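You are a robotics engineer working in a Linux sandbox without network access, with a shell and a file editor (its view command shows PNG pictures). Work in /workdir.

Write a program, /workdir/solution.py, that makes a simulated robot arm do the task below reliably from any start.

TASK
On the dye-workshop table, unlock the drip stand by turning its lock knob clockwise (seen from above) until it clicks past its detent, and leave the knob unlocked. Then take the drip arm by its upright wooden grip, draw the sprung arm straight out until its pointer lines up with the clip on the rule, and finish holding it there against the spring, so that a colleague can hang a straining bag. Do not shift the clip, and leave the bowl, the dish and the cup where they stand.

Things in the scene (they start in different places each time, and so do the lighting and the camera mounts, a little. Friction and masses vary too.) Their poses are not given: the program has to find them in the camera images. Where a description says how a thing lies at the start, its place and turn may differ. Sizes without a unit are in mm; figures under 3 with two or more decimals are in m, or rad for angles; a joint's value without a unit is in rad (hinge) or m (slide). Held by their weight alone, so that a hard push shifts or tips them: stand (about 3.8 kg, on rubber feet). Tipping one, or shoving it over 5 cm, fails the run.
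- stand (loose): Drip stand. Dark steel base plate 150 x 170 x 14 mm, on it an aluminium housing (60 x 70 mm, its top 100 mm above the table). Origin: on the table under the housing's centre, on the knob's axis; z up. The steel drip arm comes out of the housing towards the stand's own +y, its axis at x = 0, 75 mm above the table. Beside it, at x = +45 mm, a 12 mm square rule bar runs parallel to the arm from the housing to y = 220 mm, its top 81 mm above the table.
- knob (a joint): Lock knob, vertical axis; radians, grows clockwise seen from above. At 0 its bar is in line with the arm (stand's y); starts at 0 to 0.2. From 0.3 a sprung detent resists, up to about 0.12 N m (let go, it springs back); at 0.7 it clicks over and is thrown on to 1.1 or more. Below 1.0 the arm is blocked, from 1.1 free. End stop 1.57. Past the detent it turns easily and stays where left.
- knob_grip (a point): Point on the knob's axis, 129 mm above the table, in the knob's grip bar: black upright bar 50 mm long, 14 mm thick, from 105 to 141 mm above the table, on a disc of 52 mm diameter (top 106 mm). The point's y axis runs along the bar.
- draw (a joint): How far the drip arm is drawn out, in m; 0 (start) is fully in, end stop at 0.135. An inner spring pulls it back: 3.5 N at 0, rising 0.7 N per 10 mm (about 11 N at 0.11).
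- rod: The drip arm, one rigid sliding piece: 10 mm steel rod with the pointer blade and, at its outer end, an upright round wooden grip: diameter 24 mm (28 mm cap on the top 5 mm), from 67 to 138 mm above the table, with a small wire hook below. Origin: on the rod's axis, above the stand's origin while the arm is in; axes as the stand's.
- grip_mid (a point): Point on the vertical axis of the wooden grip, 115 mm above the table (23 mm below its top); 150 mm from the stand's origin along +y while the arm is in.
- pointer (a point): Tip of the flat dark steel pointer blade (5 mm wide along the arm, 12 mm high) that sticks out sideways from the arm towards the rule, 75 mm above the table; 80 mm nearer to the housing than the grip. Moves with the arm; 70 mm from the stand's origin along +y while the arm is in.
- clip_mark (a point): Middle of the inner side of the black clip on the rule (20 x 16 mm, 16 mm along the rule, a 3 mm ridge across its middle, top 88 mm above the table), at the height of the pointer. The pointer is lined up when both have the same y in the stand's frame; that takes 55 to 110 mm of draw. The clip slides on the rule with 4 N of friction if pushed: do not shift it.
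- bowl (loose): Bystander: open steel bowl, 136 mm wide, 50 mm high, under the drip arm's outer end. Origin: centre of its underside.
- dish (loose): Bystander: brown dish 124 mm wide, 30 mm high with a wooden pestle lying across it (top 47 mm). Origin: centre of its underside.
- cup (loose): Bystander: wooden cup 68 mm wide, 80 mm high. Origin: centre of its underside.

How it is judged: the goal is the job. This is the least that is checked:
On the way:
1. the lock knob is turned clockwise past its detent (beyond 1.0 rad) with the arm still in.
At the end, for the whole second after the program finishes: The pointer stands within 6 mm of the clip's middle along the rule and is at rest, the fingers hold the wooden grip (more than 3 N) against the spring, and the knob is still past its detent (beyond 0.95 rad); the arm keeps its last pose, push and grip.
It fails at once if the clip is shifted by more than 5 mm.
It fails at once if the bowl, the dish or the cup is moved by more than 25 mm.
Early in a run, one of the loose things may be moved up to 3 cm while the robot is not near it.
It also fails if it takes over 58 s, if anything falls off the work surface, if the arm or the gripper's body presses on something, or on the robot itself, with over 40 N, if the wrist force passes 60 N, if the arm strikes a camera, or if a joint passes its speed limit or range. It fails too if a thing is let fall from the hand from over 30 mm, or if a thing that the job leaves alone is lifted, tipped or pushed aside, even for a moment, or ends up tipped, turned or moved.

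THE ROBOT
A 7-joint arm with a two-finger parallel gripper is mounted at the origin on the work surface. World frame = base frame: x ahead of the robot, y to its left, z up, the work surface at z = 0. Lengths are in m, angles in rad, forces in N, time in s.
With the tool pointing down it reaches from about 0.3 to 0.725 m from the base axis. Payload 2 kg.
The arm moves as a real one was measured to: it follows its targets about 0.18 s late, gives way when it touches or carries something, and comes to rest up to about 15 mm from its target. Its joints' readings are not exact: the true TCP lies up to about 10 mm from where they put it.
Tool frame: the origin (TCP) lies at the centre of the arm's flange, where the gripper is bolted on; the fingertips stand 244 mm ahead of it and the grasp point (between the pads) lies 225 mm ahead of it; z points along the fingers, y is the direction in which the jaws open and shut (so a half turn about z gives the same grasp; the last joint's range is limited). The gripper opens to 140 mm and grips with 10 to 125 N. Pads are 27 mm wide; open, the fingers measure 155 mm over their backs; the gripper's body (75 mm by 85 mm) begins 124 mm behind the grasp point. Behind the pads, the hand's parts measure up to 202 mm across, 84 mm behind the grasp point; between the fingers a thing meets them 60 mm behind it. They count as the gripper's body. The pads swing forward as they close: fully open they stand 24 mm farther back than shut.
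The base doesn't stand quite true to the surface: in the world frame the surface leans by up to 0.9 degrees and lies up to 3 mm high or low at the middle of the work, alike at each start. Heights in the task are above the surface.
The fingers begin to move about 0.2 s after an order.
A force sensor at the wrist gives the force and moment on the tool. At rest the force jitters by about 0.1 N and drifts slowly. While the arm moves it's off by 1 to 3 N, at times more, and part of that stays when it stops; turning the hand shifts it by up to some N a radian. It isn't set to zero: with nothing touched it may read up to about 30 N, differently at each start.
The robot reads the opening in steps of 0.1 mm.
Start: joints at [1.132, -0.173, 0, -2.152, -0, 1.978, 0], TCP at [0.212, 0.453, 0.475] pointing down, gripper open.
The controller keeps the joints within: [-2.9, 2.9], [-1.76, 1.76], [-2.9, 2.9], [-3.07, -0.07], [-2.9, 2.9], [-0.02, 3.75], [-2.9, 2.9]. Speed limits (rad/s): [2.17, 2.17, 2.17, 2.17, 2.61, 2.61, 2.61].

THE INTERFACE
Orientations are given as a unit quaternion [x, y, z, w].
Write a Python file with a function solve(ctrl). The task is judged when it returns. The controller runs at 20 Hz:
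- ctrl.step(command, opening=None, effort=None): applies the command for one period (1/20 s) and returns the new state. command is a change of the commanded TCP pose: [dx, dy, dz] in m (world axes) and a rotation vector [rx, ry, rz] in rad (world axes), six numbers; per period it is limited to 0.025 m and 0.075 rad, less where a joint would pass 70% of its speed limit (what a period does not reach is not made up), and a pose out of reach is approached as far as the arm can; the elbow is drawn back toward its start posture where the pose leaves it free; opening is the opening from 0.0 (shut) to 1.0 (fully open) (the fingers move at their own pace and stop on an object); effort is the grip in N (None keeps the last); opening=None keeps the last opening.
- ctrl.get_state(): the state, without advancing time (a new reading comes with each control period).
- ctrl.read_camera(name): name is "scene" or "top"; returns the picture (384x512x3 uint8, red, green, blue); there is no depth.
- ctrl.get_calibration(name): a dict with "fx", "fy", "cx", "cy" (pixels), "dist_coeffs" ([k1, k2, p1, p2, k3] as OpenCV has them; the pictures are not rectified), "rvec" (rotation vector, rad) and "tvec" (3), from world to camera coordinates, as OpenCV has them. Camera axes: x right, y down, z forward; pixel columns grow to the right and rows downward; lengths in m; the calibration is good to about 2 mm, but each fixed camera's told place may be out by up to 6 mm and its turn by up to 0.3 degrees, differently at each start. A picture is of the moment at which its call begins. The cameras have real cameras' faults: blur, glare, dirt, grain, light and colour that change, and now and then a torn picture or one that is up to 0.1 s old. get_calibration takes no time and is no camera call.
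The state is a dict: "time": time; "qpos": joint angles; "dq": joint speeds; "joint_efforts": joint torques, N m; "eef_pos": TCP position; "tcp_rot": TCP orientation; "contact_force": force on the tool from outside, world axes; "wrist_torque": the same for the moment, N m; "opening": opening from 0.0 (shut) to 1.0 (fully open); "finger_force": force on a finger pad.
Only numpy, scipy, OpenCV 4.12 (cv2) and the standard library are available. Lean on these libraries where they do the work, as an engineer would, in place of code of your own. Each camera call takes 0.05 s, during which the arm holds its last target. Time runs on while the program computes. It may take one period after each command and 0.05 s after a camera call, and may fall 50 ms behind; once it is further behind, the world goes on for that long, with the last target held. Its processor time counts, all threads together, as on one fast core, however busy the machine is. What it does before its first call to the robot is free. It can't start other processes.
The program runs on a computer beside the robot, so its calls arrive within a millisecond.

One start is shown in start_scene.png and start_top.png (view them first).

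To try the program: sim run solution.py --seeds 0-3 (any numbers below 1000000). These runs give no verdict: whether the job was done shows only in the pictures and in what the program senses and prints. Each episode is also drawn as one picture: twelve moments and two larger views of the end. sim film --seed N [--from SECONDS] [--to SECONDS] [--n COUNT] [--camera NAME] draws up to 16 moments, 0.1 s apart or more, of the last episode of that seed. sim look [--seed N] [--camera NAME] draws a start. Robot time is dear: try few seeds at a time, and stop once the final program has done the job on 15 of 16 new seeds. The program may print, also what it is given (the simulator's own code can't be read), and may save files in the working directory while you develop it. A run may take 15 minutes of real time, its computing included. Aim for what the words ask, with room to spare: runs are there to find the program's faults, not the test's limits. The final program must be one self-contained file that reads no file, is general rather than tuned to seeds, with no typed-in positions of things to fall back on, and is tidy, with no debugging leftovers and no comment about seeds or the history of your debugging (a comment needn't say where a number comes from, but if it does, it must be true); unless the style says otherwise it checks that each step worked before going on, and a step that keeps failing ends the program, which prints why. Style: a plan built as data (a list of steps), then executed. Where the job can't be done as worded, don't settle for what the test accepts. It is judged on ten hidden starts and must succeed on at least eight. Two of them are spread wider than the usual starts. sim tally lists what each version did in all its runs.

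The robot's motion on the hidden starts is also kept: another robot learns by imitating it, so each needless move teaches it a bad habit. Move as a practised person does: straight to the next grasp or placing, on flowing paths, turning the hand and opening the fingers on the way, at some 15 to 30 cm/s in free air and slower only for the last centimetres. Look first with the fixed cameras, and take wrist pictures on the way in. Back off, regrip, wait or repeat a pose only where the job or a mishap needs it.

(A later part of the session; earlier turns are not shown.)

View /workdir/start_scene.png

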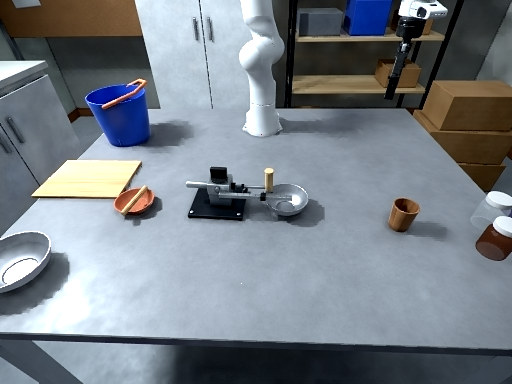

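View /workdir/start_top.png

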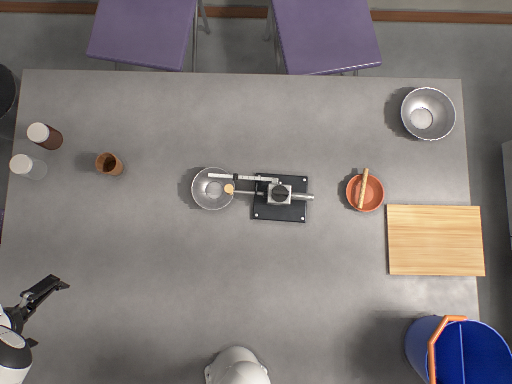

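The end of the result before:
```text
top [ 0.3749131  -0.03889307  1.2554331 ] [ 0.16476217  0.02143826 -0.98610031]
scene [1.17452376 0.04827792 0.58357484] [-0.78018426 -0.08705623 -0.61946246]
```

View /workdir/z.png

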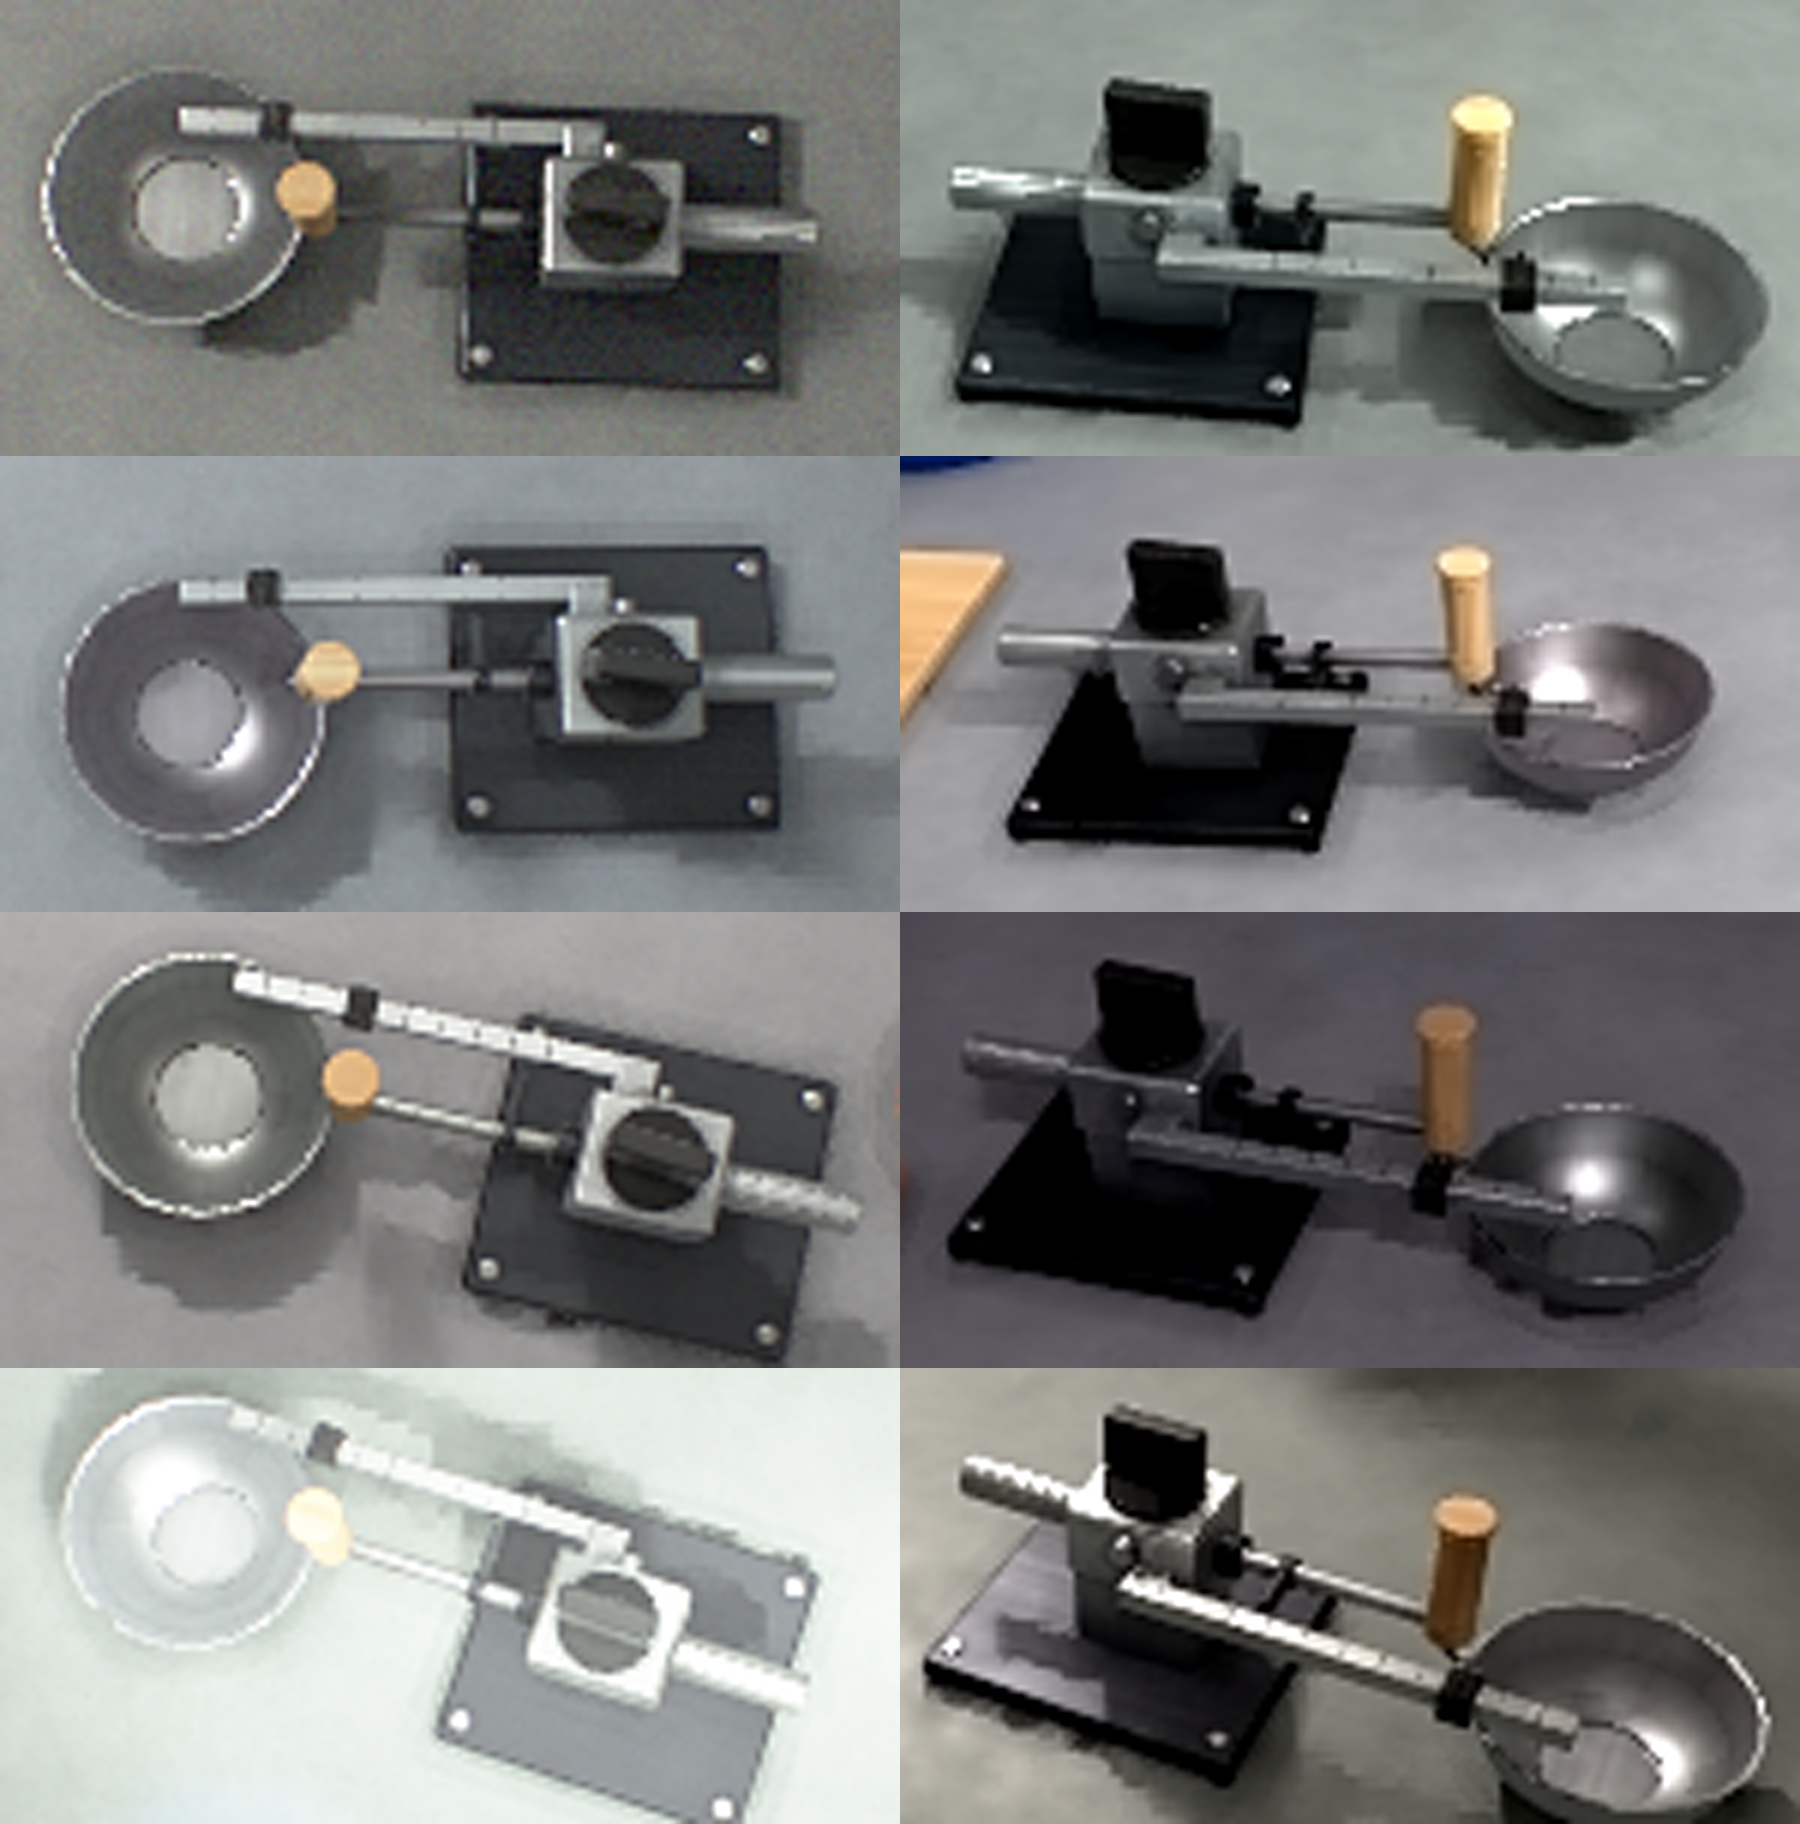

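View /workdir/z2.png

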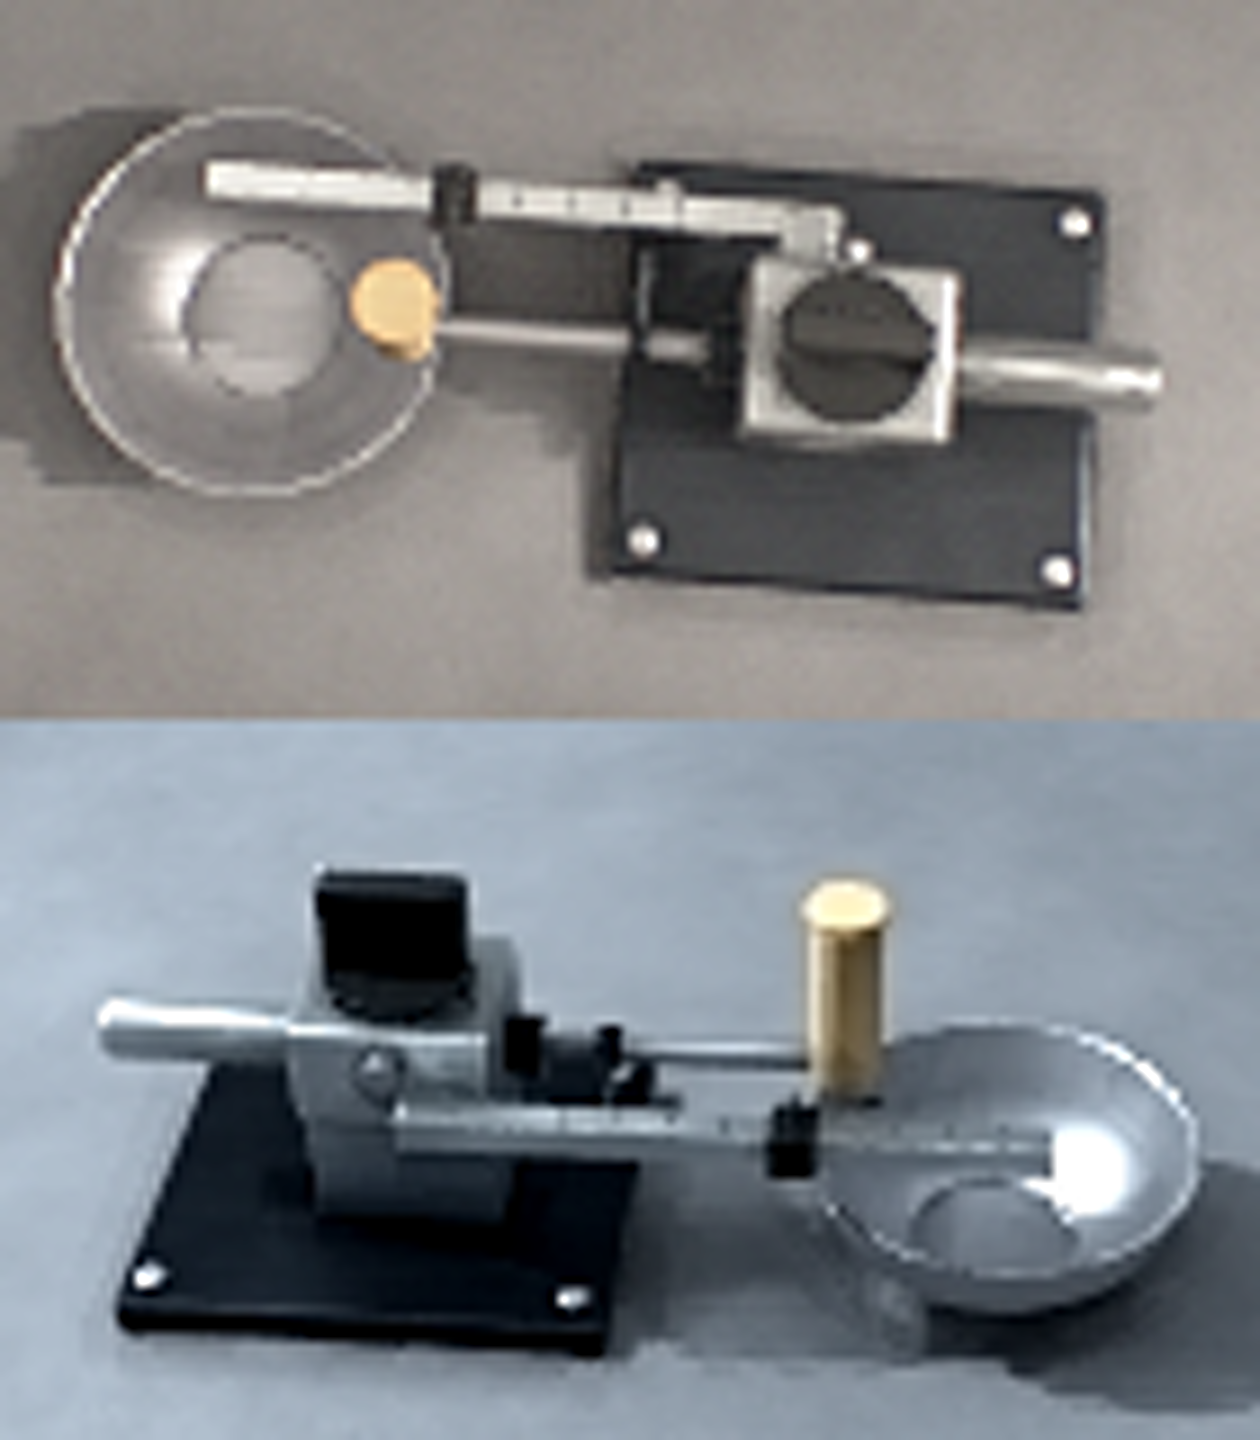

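```bash
cd /workdir; cat > vis.py <<'E'
import cv2
import numpy as np
from scipy.optimize import least_squares
from scipy.spatial.transform import Rotation

cv2.setNumThreads(1)

# ---- The stand, in its own frame (m) ----
GRIP_Y = 0.150
POINTER_Y = 0.070
DRAW_RANGE = (0.055, 0.110)


def box(x, y, z):
    return np.array([(a, b, c) for a in x for b in y for c in z])


def post(y, radius, z):
    turn = np.linspace(0, 2 * np.pi, 20, endpoint=False)
    return np.array([(radius * np.cos(a), y + radius * np.sin(a), c) for a in turn for c in z])


def about_z(angle):
    return Rotation.from_rotvec([0, 0, angle]).as_matrix()


def to_world(pose, points):
    """Stand frame to world frame; pose is (x, y, yaw)."""
    return np.asarray(points) @ about_z(pose[2]).T + [pose[0], pose[1], 0]


PLATE = box((-.075, .075), (-.085, .085), (.002, .014))
HOUSING = box((-.030, .030), (-.035, .035), (.014, .100))
HOUSING_TOP = box((-.030, .030), (-.035, .035), (.099, .100))
TAIL = box((-.010, .010), (-.115, -.035), (.065, .085))
ROD = box((-.005, .005), (.035, .140), (.070, .080))
RULE = box((.039, .051), (.015, .220), (.069, .081))
DISC = post(0, .026, (.100, .106))
BAR = box((-.007, .007), (-.025, .025), (.105, .141))
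GRIP = post(GRIP_Y, .012, (.067, .133))
CAP = post(GRIP_Y, .014, (.133, .138))
CLIP = box((.035, .055), (-.008, .008), (.066, .085))


class View:
    """One picture of a fixed camera, as a brightness and a woodiness layer."""

    def __init__(self, calibration, picture):
        c = calibration
        self.matrix = np.array([[c["fx"], 0, c["cx"]], [0, c["fy"], c["cy"]], [0, 0, 1]])
        self.lens = np.asarray(c["dist_coeffs"], float)
        self.rvec, self.tvec = np.asarray(c["rvec"], float), np.asarray(c["tvec"], float)
        self.rotation = cv2.Rodrigues(self.rvec)[0]
        self.eye = -self.rotation.T @ self.tvec
        rgb = np.asarray(picture, np.float32)
        if self.lens.any():
            rgb = cv2.undistort(rgb, self.matrix, self.lens)
        rgb = cv2.GaussianBlur(rgb, (0, 0), 0.6)
        self.layers = {"grey": cv2.cvtColor(rgb, cv2.COLOR_RGB2GRAY), "wood": rgb[..., 0] - rgb[..., 2]}

    def project(self, points):
        rays = (points @ self.rotation.T + self.tvec) @ self.matrix.T
        return rays[..., :2] / rays[..., 2:]

    def sample(self, layer, pixels):
        return cv2.remap(self.layers[layer], pixels.astype(np.float32), None,
                         cv2.INTER_LINEAR, borderMode=cv2.BORDER_REPLICATE)


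def outline(view, pose, solid, blockers=(), spacing=1.5):
    """Points on the visible outline of a convex solid, with their outward normals in the picture."""
    pixels = view.project(to_world(pose, solid))
    hull = cv2.convexHull(pixels.astype(np.float32), returnPoints=False).ravel()
    hull = np.append(hull, hull[0])
    sides = np.diff(pixels[hull], axis=0)
    arc = np.append(0, np.cumsum(np.linalg.norm(sides, axis=1)))
    at = np.arange(spacing / 2, arc[-1], spacing)
    points = np.column_stack([np.interp(at, arc, solid[hull, k]) for k in range(3)])
    normals = sides[np.searchsorted(arc, at) - 1][:, ::-1] * [1, -1]
    normals /= np.linalg.norm(normals, axis=1, keepdims=True)
    rays = about_z(-pose[2]) @ (view.eye - [pose[0], pose[1], 0]) - points
    seen = np.ones(len(points), bool)
    for blocker in blockers:
        hits = np.stack([blocker.min(0) - points, blocker.max(0) - points]) / rays
        seen &= np.maximum(hits.min(0).max(1), 0.002) > hits.max(0).min(1)
    return points[seen], normals[seen]


# Each feature: solid, layer, sign of the step from outside to inside, solids that may hide it.
FEATURES = {
    "top": [(PLATE, "grey", -1, (HOUSING, TAIL, ROD, RULE)),
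            (DISC, "grey", -1, (BAR,)),
            (HOUSING, "grey", 1, (BAR, TAIL, RULE)),
            (RULE, "grey", 1, (HOUSING,)),
            (np.vstack([GRIP, CAP]), "wood", 1, ())],
    "scene": [(PLATE, "grey", -1, (HOUSING, TAIL, ROD, RULE)),
              (BAR, "grey", -1, (DISC,)),
              (np.vstack([GRIP, CAP]), "wood", 1, (RULE,))],
}


def find_edges(view, layer, sign, pixels, normals, reach):
    """The strongest step along each normal: its offset in pixels and its height."""
    offsets = np.arange(-reach - .75, reach + .76, .25)
    profile = view.sample(layer, pixels[:, None] + offsets[:, None] * normals[:, None])
    step = sign * (profile[:, :-4] - profile[:, 4:])
    rows, best = np.arange(len(step)), step[:, 1:-1].argmax(1) + 1
    before, peak, after = (step[rows, best + k] for k in (-1, 0, 1))
    is_peak = (peak >= before) & (peak >= after) & (peak > 0)
    shift = .5 * (before - after) / np.minimum(before - 2 * peak + after, -1e-6)
    return offsets[2:-2][best] + .25 * shift * is_peak, peak * is_peak


def fit_pose(view, features, pose, reaches=(4, 2.5, 1.5)):
    pose = np.array(pose, float)
    outlines = [outline(view, pose, solid, blockers) for solid, _, _, blockers in features]
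    points, normals = (np.vstack(part) for part in zip(*outlines))
    for reach in reaches:
        offsets, weights = [], []
        for (_, layer, sign, _), (p, n) in zip(features, outlines):
            offset, height = find_edges(view, layer, sign, view.project(to_world(pose, p)), n, reach)
            offsets.append(offset)
            weights.append(np.minimum(height / max(np.percentile(height, 70), 4), 1))
        offsets, weights = np.concatenate(offsets), np.concatenate(weights)
        edges = view.project(to_world(pose, points)) + offsets[:, None] * normals

        def misses(trial):
            return ((view.project(to_world(trial, points)) - edges) * normals).sum(1)

        pose = least_squares(lambda trial: weights * misses(trial), pose, loss="cauchy", f_scale=reach / 4,
                             x_scale=[1, 1, 10], max_nfev=6).x
    return pose, np.mean((np.abs(misses(pose)) < .8) & (weights > .3))


def search_stand(view):
    """Rough pose from the top camera: the knob by its rings, then the yaw by the grip and the rule."""
    cell = .004
    xs, ys = np.arange(.15, .9, cell), np.arange(-.6, .6, cell)
    grid = np.stack(np.meshgrid(xs, ys, [.1], indexing="ij"), -1)[:, :, 0]
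    plan = view.sample("grey", view.project(grid))
    half = 30
    radius = cell * np.hypot(*np.mgrid[-half:half + 1, -half:half + 1])
    rings = np.select([radius < .025, radius < .037, radius < .08], [0, 1.5, .15], 1).astype(np.float32)
    match = cv2.matchTemplate(plan, rings, cv2.TM_CCOEFF_NORMED)
    peaks = np.argwhere(match == cv2.dilate(match, np.ones((9, 9))))
    peaks = peaks[np.argsort(-match[tuple(peaks.T)])[:3]]
    yaws = np.arange(-np.pi, np.pi, .03)
    turns = Rotation.from_rotvec(np.outer(yaws, [0, 0, 1])).as_matrix()
    around = post(GRIP_Y, .03, (.13,))
    within = post(GRIP_Y, .007, (.13,))
    found = []
    for i, j in peaks + half:
        def wood(points):
            return view.sample("wood", view.project(points @ turns.transpose(0, 2, 1) + [xs[i], ys[j], 0]))
        blob = wood(within).mean(1) - np.percentile(wood(around), 85, axis=1)
        found.append((xs[i], ys[j], yaws[blob.argmax()]))
    return found
E
cat > t1.py <<'E'
import pickle,glob,time
from vis import *
fs=sorted(glob.glob('data/c*.pkl'));out=[];P=[]
np.set_printoptions(precision=4,suppress=True)
for k,f in enumerate(fs):
    d=pickle.load(open(f,'rb'));t=time.process_time()
    v={n:View(d['cal'][n],np.mean(d[n][:2],0)) for n in('top','scene')}
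    c=search_stand(v['top']);t1=time.process_time()
    r=[fit_pose(v['top'],FEATURES['top'],p) for p in c]
    p,q=max(r,key=lambda a:a[1]);p,q=fit_pose(v['top'],FEATURES['top'],p,(2,1.5));t2=time.process_time()
    s,qs=fit_pose(v['scene'],FEATURES['scene'],p,(6,4,2.5));s,qs=fit_pose(v['scene'],FEATURES['scene'],s,(2,1.5))
    print(k,p,np.round([a[1] for a in r],2),round(q,2),(s-p)*[1000,1000,57.3],round(qs,2),'%.3f %.3f %.3f'%(t1-t,t2-t1,time.process_time()-t2))
    P.append({'top':p,'scene':s})
    row=[]
    for n,pp in P[-1].items():
        im=np.mean(d[n],0).astype(np.uint8)[...,::-1];u,w=v[n].project(to_world(pp,[0,.06,.07])).astype(int)
        im=cv2.resize(im[w-40:w+40,u-70:u+70],None,fx=6,fy=6,interpolation=cv2.INTER_CUBIC)
        for sol,_,_,b in FEATURES[n]:
            for x in v[n].project(to_world(pp,outline(v[n],pp,sol,b)[0])): cv2.circle(im,tuple(np.round((x-[u-70,w-40]+.5)*6-.5).astype(int)),1,(0,0,255),-1)
        row.append(im)
    out.append(np.hstack(row))
cv2.imwrite('z.png',np.vstack([out[i] for i in(1,3,7,11)]));pickle.dump(P,open('P.pkl','wb'))
E
OMP_NUM_THREADS=1 python3 t1.py
```

View /workdir/z.png

```text
0 [ 0.5806 -0.074  -0.0282] [0.63 0.37 0.36] 0.63 [-1.814   2.0516  1.3531] 0.58 0.030 0.052 0.017
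1 [ 0.478  -0.2802  0.0161] [0.62 0.21 0.18] 0.62 [6.5818 2.9509 1.1691] 0.65 0.021 0.052 0.017
2 [ 0.5559 -0.265  -0.3507] [0.61 0.13 0.22] 0.62 [-9.3622 -7.8812  1.6537] 0.59 0.020 0.050 0.018
3 [ 0.5    -0.0169  0.2618] [0.69 0.21 0.2 ] 0.68 [ 15.4415 -15.4415   0.0524] 0.51 0.025 0.048 0.018
4 [ 0.5277 -0.2575 -0.184 ] [0.6  0.27 0.14] 0.61 [ 8.8089 -3.9145  1.4686] 0.49 0.020 0.053 0.018
5 [ 0.6157 -0.0815 -0.3084] [0.59 0.17 0.18] 0.6 [ 2.6507 -1.9125  1.0208] 0.46 0.023 0.051 0.019
6 [ 0.5454 -0.1176 -0.1061] [0.63 0.3  0.3 ] 0.63 [ 6.5848 -0.3298  0.702 ] 0.45 0.024 0.059 0.020
7 [ 0.4988 -0.1825 -0.2096] [0.61 0.18 0.17] 0.62 [2.202  9.4539 0.8399] 0.54 0.019 0.052 0.019
8 [ 0.4915 -0.1759 -0.2395] [0.7  0.21 0.14] 0.7 [11.1138  0.9895  1.5884] 0.57 0.024 0.053 0.021
9 [ 0.6534 -0.2025  0.1432] [0.59 0.35 0.3 ] 0.6 [-2.0019 -1.6355  0.7343] 0.59 0.019 0.053 0.019
10 [ 0.5498 -0.0478 -0.2612] [0.67 0.25 0.3 ] 0.68 [5.6633 3.5023 0.0615] 0.49 0.024 0.051 0.020
11 [ 0.5359 -0.0154 -0.3347] [0.62 0.22 0.2 ] 0.63 [11.4499 -5.5214  4.1841] 0.45 0.023 0.050 0.018
12 [ 0.4655 -0.0419 -0.2442] [0.69 0.25 0.24] 0.71 [ 7.6939 -5.21    0.9545] 0.58 0.025 0.050 0.018
13 [ 0.5383 -0.1571  0.2062] [0.62 0.23 0.28] 0.63 [5.7476 1.3033 0.253 ] 0.58 0.023 0.050 0.017
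14 [ 0.5664  0.0154 -0.332 ] [0.61 0.18 0.2 ] 0.62 [ 3.5191 -6.3282  0.8526] 0.58 0.022 0.052 0.018
15 [ 0.5931 -0.1528 -0.1899] [0.59 0.29 0.34] 0.59 [-3.2729 -3.2289  1.531 ] 0.54 0.021 0.051 0.019
```

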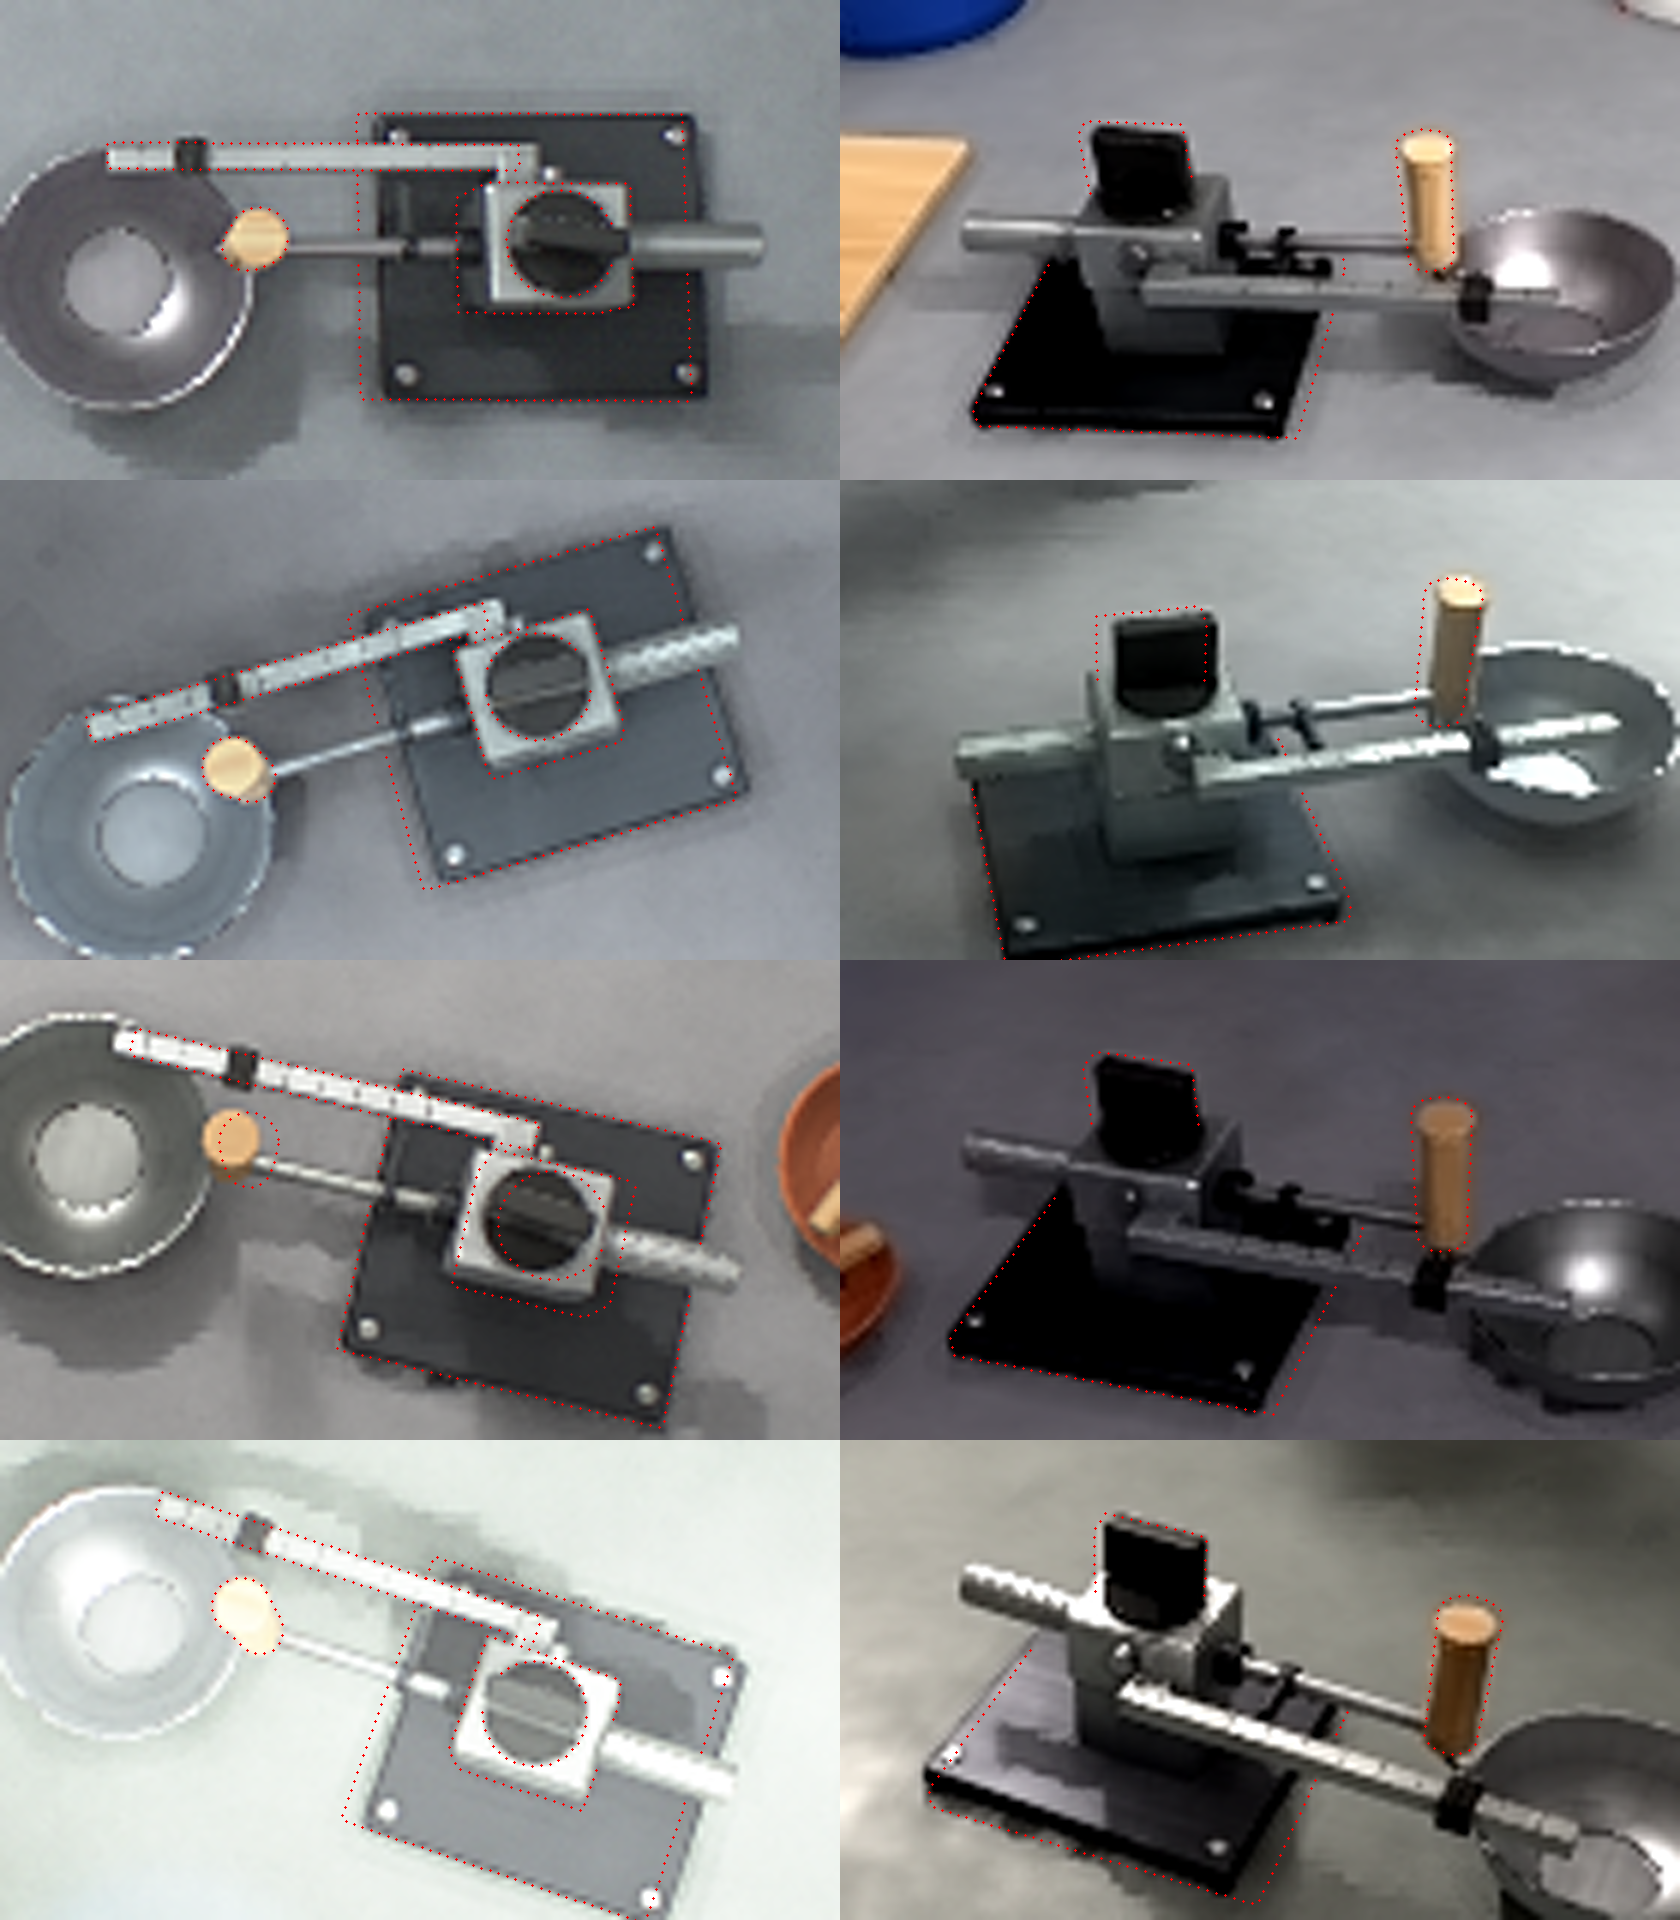

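```bash
cd /workdir; sed -i 's/(-.085, .085), (.002/(-.095, .075), (.002/; s/(HOUSING, "grey", 1, (BAR, TAIL, RULE))/(HOUSING_TOP, "grey", 1, (BAR,))/; s/(.015, .220)/(.005, .220)/' vis.py
cat >> vis.py <<'E'


def slide_fit(view, pose, solid, layer, sign, places):
    """Where along the stand's y the two flanks of a sliding part show best, and how strongly."""
    ends = np.zeros((2, len(places), 1, 3))
    ends[..., 1] = places[:, None]
    return None


def find_clip(view, pose):
    """The clip's y in the stand's frame, as the dark notch in the rule, and its relative depth."""
    step = .0005
    ys = np.arange(POINTER_Y + DRAW_RANGE[0] - .025, POINTER_Y + DRAW_RANGE[1] + .025, step)
    strip = np.stack(np.meshgrid(np.linspace(.042, .050, 5), ys, [.082], indexing="ij"), -1)[:, :, 0]
    profile = view.sample("grey", view.project(to_world(pose, strip))).mean(0)
    profile = np.log(profile + 20)
    flanks = np.r_[np.ones(8), -np.ones(8), np.zeros(16), -np.ones(8), np.ones(8)] / 16
    notch = np.convolve(profile, flanks, "valid")
    return np.convolve(ys, np.ones(48) / 48, "valid")[notch.argmax()], notch.max(), profile
E
OMP_NUM_THREADS=1 python3 t1.py; cat > t2.py <<'E'
import pickle,glob
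from vis import *
fs=sorted(glob.glob('data/c*.pkl'));P=pickle.load(open('P.pkl','rb'))
acc={z:0 for z in(.014,.081,.1)}
for k,f in enumerate(fs):
    d=pickle.load(open(f,'rb'));r=[]
    for n in('top','scene'):
        c=[find_clip(View(d['cal'][n],i),P[k][n]) for i in d[n]]
        r+=[np.round([a[0]*1000 for a in c],1),round(c[0][1],2)]
    print(k,*r)
    v=View(d['cal']['top'],np.mean(d['top'],0))
    for z in acc:
        g=np.stack(np.meshgrid(np.arange(.1,-.1,-.0004),np.arange(.25,-.15,-.0004),[z],indexing='ij'),-1)[:,:,0]
        acc[z]=acc[z]+v.sample('grey',v.project(to_world(P[k]['top'],g)))/16
cv2.imwrite('z2.png',np.vstack(list(acc.values())))
E
python3 t2.py
```

View /workdir/z.png

```text
0 [ 0.5808 -0.074  -0.0265] [0.81 0.33 0.29] 0.82 [-1.9806  2.696   1.2289] 0.72 0.029 0.061 0.020
1 [ 0.4781 -0.2801  0.0165] [0.83 0.21 0.17] 0.83 [6.4084 6.1809 1.2069] 0.62 0.022 0.056 0.020
2 [ 0.5563 -0.265  -0.348 ] [0.85 0.15 0.22] 0.86 [-8.095  -2.3131  1.0175] 0.72 0.018 0.058 0.022
3 [ 0.4997 -0.0161  0.2618] [0.89 0.17 0.24] 0.87 [12.6637 -8.1898  1.111 ] 0.68 0.024 0.059 0.020
4 [ 0.5282 -0.257  -0.1811] [0.82 0.26 0.14] 0.84 [ 8.3405 -0.5394  0.5099] 0.65 0.020 0.059 0.022
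5 [ 0.6166 -0.0803 -0.3049] [0.81 0.15 0.2 ] 0.8 [2.662  1.0219 0.7902] 0.64 0.026 0.062 0.022
6 [ 0.5456 -0.1172 -0.1053] [0.87 0.3  0.34] 0.86 [6.6725 3.5171 1.0016] 0.72 0.023 0.059 0.021
7 [ 0.5008 -0.1734 -0.2091] [0.86 0.21 0.23] 0.87 [1.3765 4.955  0.3618] 0.73 0.018 0.058 0.022
8 [ 0.4919 -0.1749 -0.239 ] [0.86 0.14 0.17] 0.86 [11.095   2.9156  1.609 ] 0.54 0.024 0.058 0.020
9 [ 0.6535 -0.2019  0.1448] [0.81 0.33 0.32] 0.81 [-2.8094  1.6219  1.0807] 0.59 0.018 0.057 0.022
10 [ 0.5502 -0.0474 -0.2602] [0.89 0.23 0.28] 0.89 [ 5.8312  5.3053 -0.0258] 0.69 0.020 0.057 0.021
11 [ 0.536  -0.0154 -0.3337] [0.81 0.19 0.2 ] 0.81 [ 6.73   -2.996  -0.0606] 0.68 0.018 0.056 0.021
12 [ 0.4658 -0.0413 -0.2435] [0.88 0.27 0.24] 0.88 [ 8.969  -1.9543 -0.1902] 0.53 0.024 0.059 0.021
13 [ 0.5364 -0.1478  0.2052] [0.8  0.2  0.25] 0.81 [ 6.0882 -2.1541  1.3886] 0.65 0.022 0.060 0.022
14 [ 0.567   0.0165 -0.3295] [0.79 0.16 0.19] 0.79 [ 4.6108 -3.0634  0.8961] 0.55 0.023 0.061 0.023
15 [ 0.5933 -0.1525 -0.1879] [0.85 0.31 0.31] 0.86 [-3.0517 -0.9886  1.0237] 0.64 0.022 0.059 0.022
0 [172.3 172.3 172.3 172.3] 0.47 [169.8 169.8 169.8 169.8] 0.68
1 [178.3 178.3 178.3 178.3] 0.48 [176.8 176.8 176.8 176.8] 0.6
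2 [134.8 134.8 134.8 134.8] 0.53 [131.8 132.3 132.3 131.8] 0.38
3 [149.3 149.3 149.3 149.3] 0.43 [147.3 147.3 147.3 147.3] 0.58
4 [148.3 148.3 148.3 148.3] 0.49 [146.8 146.8 146.8 146.8] 0.56
5 [144.3 144.3 144.3 144.3] 0.52 [144.3 144.3 144.3 144.3] 0.45
6 [167.8 167.8 167.8 167.8] 0.59 [166.3 166.3 166.3 166.3] 0.26
7 [154.8 154.8 154.8 154.8] 0.6 [153.8 153.8 153.8 153.8] 0.77
8 [149.3 149.3 149.3 149.3] 0.57 [149.3 149.3 149.3 149.3] 0.49
9 [167.3 167.3 167.3 167.3] 0.4 [165.8 165.8 165.8 165.8] 0.72
10 [175.8 175.3 175.3 175.3] 0.54 [174.8 174.8 174.8 174.8] 0.74
11 [167.8 167.8 167.8 167.8] 0.25 [168.3 168.3 168.3 168.3] 0.83
12 [150.3 150.3 150.3 150.3] 0.58 [149.8 149.8 149.8 149.8] 0.37
13 [152.8 152.8 152.8 152.8] 0.49 [151.3 151.3 151.3 150.8] 0.71
14 [173.8 173.8 173.8 173.8] 0.5 [171.8 171.8 171.8 171.8] 0.81
15 [147.3 147.3 147.3 147.3] 0.44 [146.8 146.8 146.8 146.8] 0.72
[ WARN:0@2.486] global loadsave.cpp:1063 imwrite_ Unsupported depth image for selected encoder is fallbacked to CV_8U.
```

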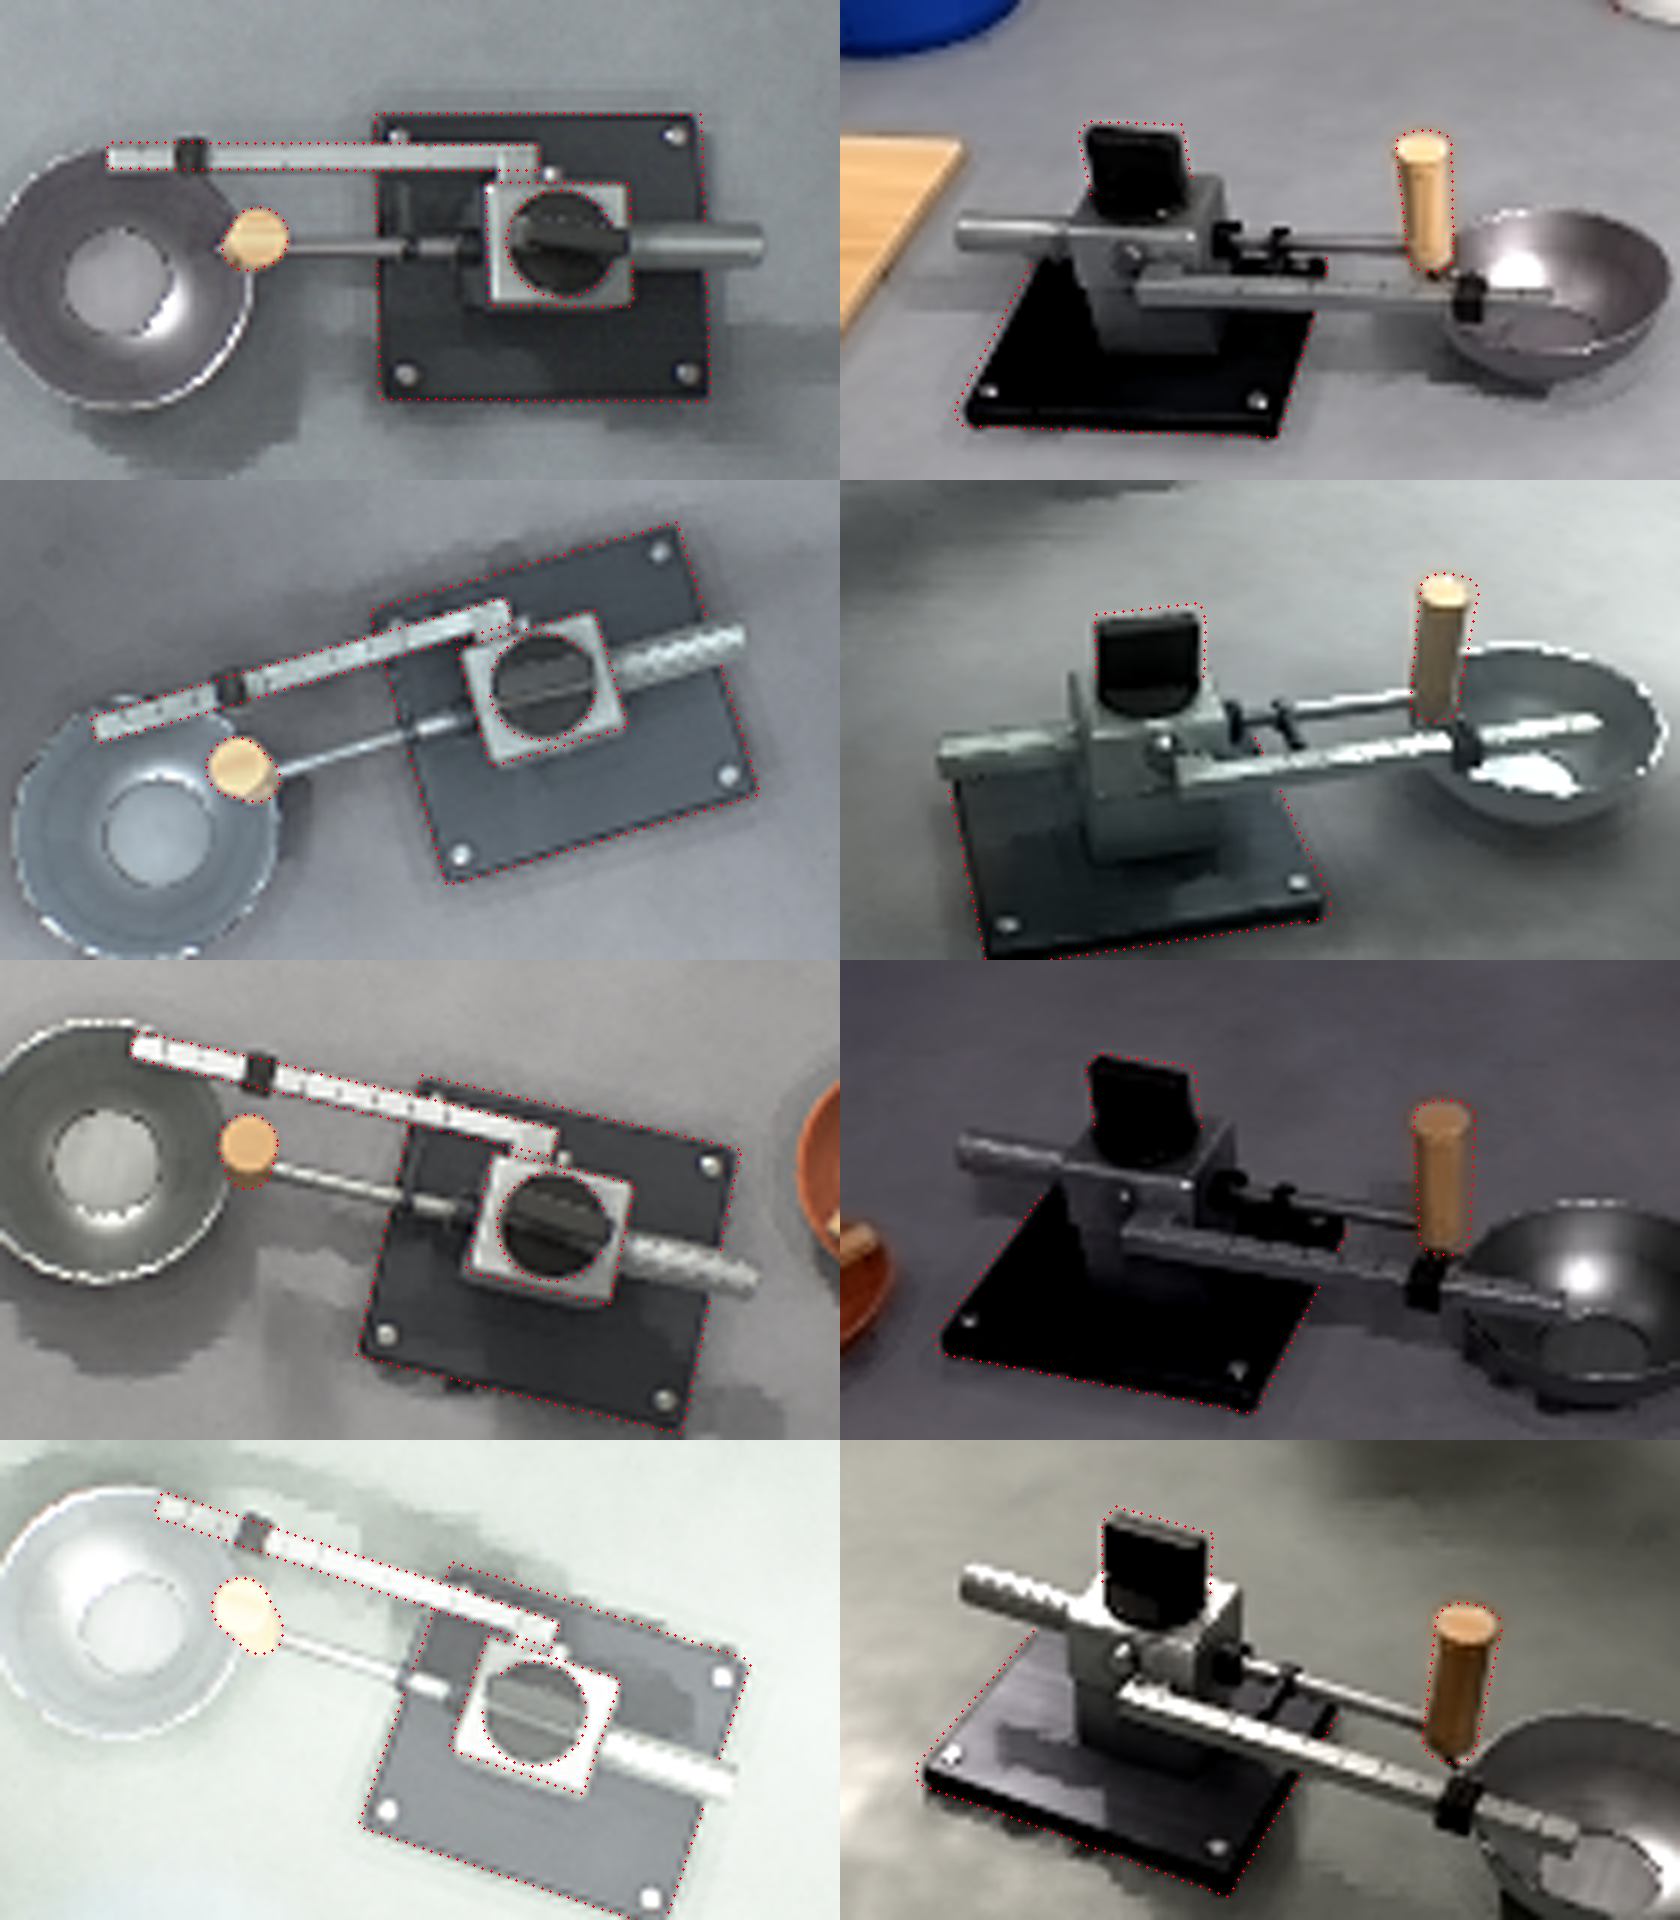

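```bash
cd /workdir; cat > t3.py <<'E'
import pickle,glob
from vis import *
np.set_printoptions(precision=2,suppress=True)
fs=sorted(glob.glob('data/c*.pkl'));P=pickle.load(open('P.pkl','rb'));A=[]
for k,f in enumerate(fs):
    d=pickle.load(open(f,'rb'));D=[]
    for n in('top','scene'):
        v=View(d['cal'][n],np.mean(d[n],0));pose=P[k][n]
        for sol,l,s,b in FEATURES[n]:
            p,nr=outline(v,pose,sol,b);px=v.project(to_world(pose,p));o,h=find_edges(v,l,s,px,nr,2)
            D.append((v,p,nr,px+o[:,None]*nr,np.minimum(h/np.percentile(h,70),1),n))
    def res(x):
        r=[]
        for i,(v,p,nr,e,w,n) in enumerate(D):
            W=p@(Rotation.from_rotvec([x[4],x[5],0]).as_matrix()@about_z(x[2])).T+[x[0],x[1],x[3]]
            r.append(w*(((v.project(W)+(x[6:8] if n=='top' else x[8:10])-e)*nr).sum(1)+x[10+i]))
        return np.r_[np.concatenate(r),x[6:10]*.3,x[10:]*.1]
    x=least_squares(res,np.r_[P[k]['top'],np.zeros(15)],loss='cauchy',f_scale=.3,x_scale='jac').x
    A.append(np.r_[(x[:3]-P[k]['top'])*[1e3,1e3,57.3],x[3]*1e3,x[4:6]*57.3,x[6:]]);print(A[-1])
print(np.mean(A,0),np.std(A,0),sep='\n')
E
python3 t3.py
(cat vis.py; cat <<'E'
import pickle,time
def solve(ctrl):
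    cal={n:ctrl.get_calibration(n) for n in('top','scene')}
    v=View(cal['top'],ctrl.read_camera('top'))
    p,q=max([fit_pose(v,FEATURES['top'],p) for p in search_stand(v)],key=lambda a:a[1])
    s=ctrl.get_state();cmd=np.r_[s['eef_pos'],2*np.arctan2(s['tcp_rot'][1],s['tcp_rot'][0])]
    L=[];I=[]
    def go(goal,T,op=None,eff=None,pics=False):
        a=cmd.copy();n=int(T*20)
        for i in range(1,n+1):
            u=i/n;t=a+(goal-a)*u*u*(3-2*u);d=t-cmd;cmd[:]=t
            s=ctrl.step([*d[:3],0,0,d[3]],op,eff);L.append((cmd.copy(),s))
            if pics and i%5==0: I.append((s['time'],ctrl.read_camera('scene'),ctrl.read_camera('top')))
    g=np.array([p[0],p[1],.42,p[2]+np.pi/2-.1])
    go(g,3,.4,10,True);go(g,1.5,pics=True)
    go(g,1,.1);g[3]-=1.3;go(g,1.5);go(g,1,.4,pics=True)
    for ax in(0,1):
        for sg in(1,-1):
            g[ax]+=sg*.012;go(g,1.5);go(g,.5)
    g[1]+=.1;go(g,1.2);go(g,1,pics=True)
    pickle.dump((p,L,I,cal),open('/workdir/data/probe_%d.pkl'%(p[0]*1000),'wb'))
E
) > probe.py; sim run probe.py --seeds 0-1
```

```text
[-15.02   4.39   0.42   7.39   1.1    1.1    0.93  -4.13  -0.37   4.92
  -0.29  -0.14  -0.4   -0.47  -0.27  -0.3   -0.71  -0.42]
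[ 0.35 25.23  0.47  2.64  1.22  0.71  7.69  0.5  -5.47  1.59  0.05 -0.16
 -0.52 -0.33 -0.26 -0.42 -0.79 -0.64]
[-5.72  1.88  0.28  5.64  0.99  0.53 -0.11 -1.49 -0.55  0.82 -0.22 -0.32
 -0.54 -0.44 -0.29 -0.36 -1.07 -0.62]
[ 2.08  0.27  0.24 -1.87  0.78  0.37 -0.24  0.66 -2.89  1.83  0.21 -0.15
 -0.44 -0.27 -0.17 -0.05 -0.49 -0.62]
[ 9.29  8.06  0.2   1.18  0.94  0.41  2.31  3.13 -2.67 -0.28 -0.24 -0.17
 -0.34 -0.44 -0.27 -0.39 -0.78 -0.57]
[ 5.24  6.05  0.03 -2.14  0.88  0.17  1.75  1.57 -1.64 -1.36  0.02 -0.25
 -0.47 -0.55 -0.36 -0.05 -1.3  -0.94]
[ 0.21  3.29  0.23  3.64  0.89  0.51  0.77  0.41 -0.16  2.35 -0.11 -0.14
 -0.41 -0.23 -0.33 -0.16 -0.87 -0.48]
[-1.79  2.56  0.29  1.95  0.66  0.59  0.61 -0.43  0.64  1.18 -0.16 -0.21
 -0.41 -0.43 -0.38 -0.33 -0.67 -0.78]
[ 0.16  3.66  0.24  0.38  0.94  0.46  0.98  0.19 -0.2   2.28 -0.03 -0.18
 -0.43 -0.33 -0.32 -0.09 -0.73 -0.7 ]
[-13.22   2.5    0.21  -2.5    0.71   1.17   0.36  -3.99  -0.84   2.11
  -0.22  -0.23  -0.36  -0.42   0.29  -0.29  -0.67  -0.7 ]
[ 1.21  4.25  0.26  1.32  0.84  0.58  1.08  0.65  0.52  1.36  0.07 -0.08
 -0.41 -0.25 -0.16 -0.25 -0.73 -0.58]
[-0.5  -1.55  0.17  3.78  0.35  0.63 -0.53  0.16 -0.74  2.44 -0.06 -0.31
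 -0.24 -0.34  0.06  0.01 -0.58 -0.64]
[-10.19  -0.12   0.31  -1.97   0.8    1.09  -0.31  -3.19  -0.74   3.29
   0.01  -0.13  -0.29  -0.32  -0.25  -0.17  -0.44  -0.56]
[-14.91   0.75   0.27  -1.76   0.77   1.33   0.12  -4.62  -1.76   3.72
   0.05  -0.13  -0.72  -0.42  -0.26   0.16  -0.18  -0.54]
[-14.39  -1.65   0.39   6.38   0.78   1.42  -0.51  -3.98  -0.51   6.14
  -0.04  -0.29  -0.74  -0.49  -0.46  -0.16  -0.31  -0.73]
[-7.07  2.12  0.42  5.73  0.98  0.7   0.16 -1.86 -0.58  2.5  -0.14 -0.21
 -0.48 -0.54 -0.37 -0.46 -0.96 -0.61]
[-4.02  3.86  0.28  1.86  0.85  0.74  0.94 -1.03 -1.12  2.18 -0.07 -0.19
 -0.45 -0.39 -0.24 -0.21 -0.71 -0.63]
[7.42 6.06 0.11 3.23 0.19 0.36 1.91 2.28 1.47 1.76 0.13 0.07 0.13 0.1
 0.18 0.17 0.27 0.12]
seed 0: ran (22.15 s)
  peaks (forces smoothed over 0.04 s; joint_speed as a share of its limit): {'wrist_N': 2.62, 'joint_speed': 0.48}
seed 1: ran (22.15 s)
  peaks (forces smoothed over 0.04 s; joint_speed as a share of its limit): {'wrist_N': 1.79, 'joint_speed': 0.48}
seed 0 drawn, picture: /workdir/pics/film_18_0.png
seed 1 drawn, picture: /workdir/pics/film_18_1.png
2 run
```

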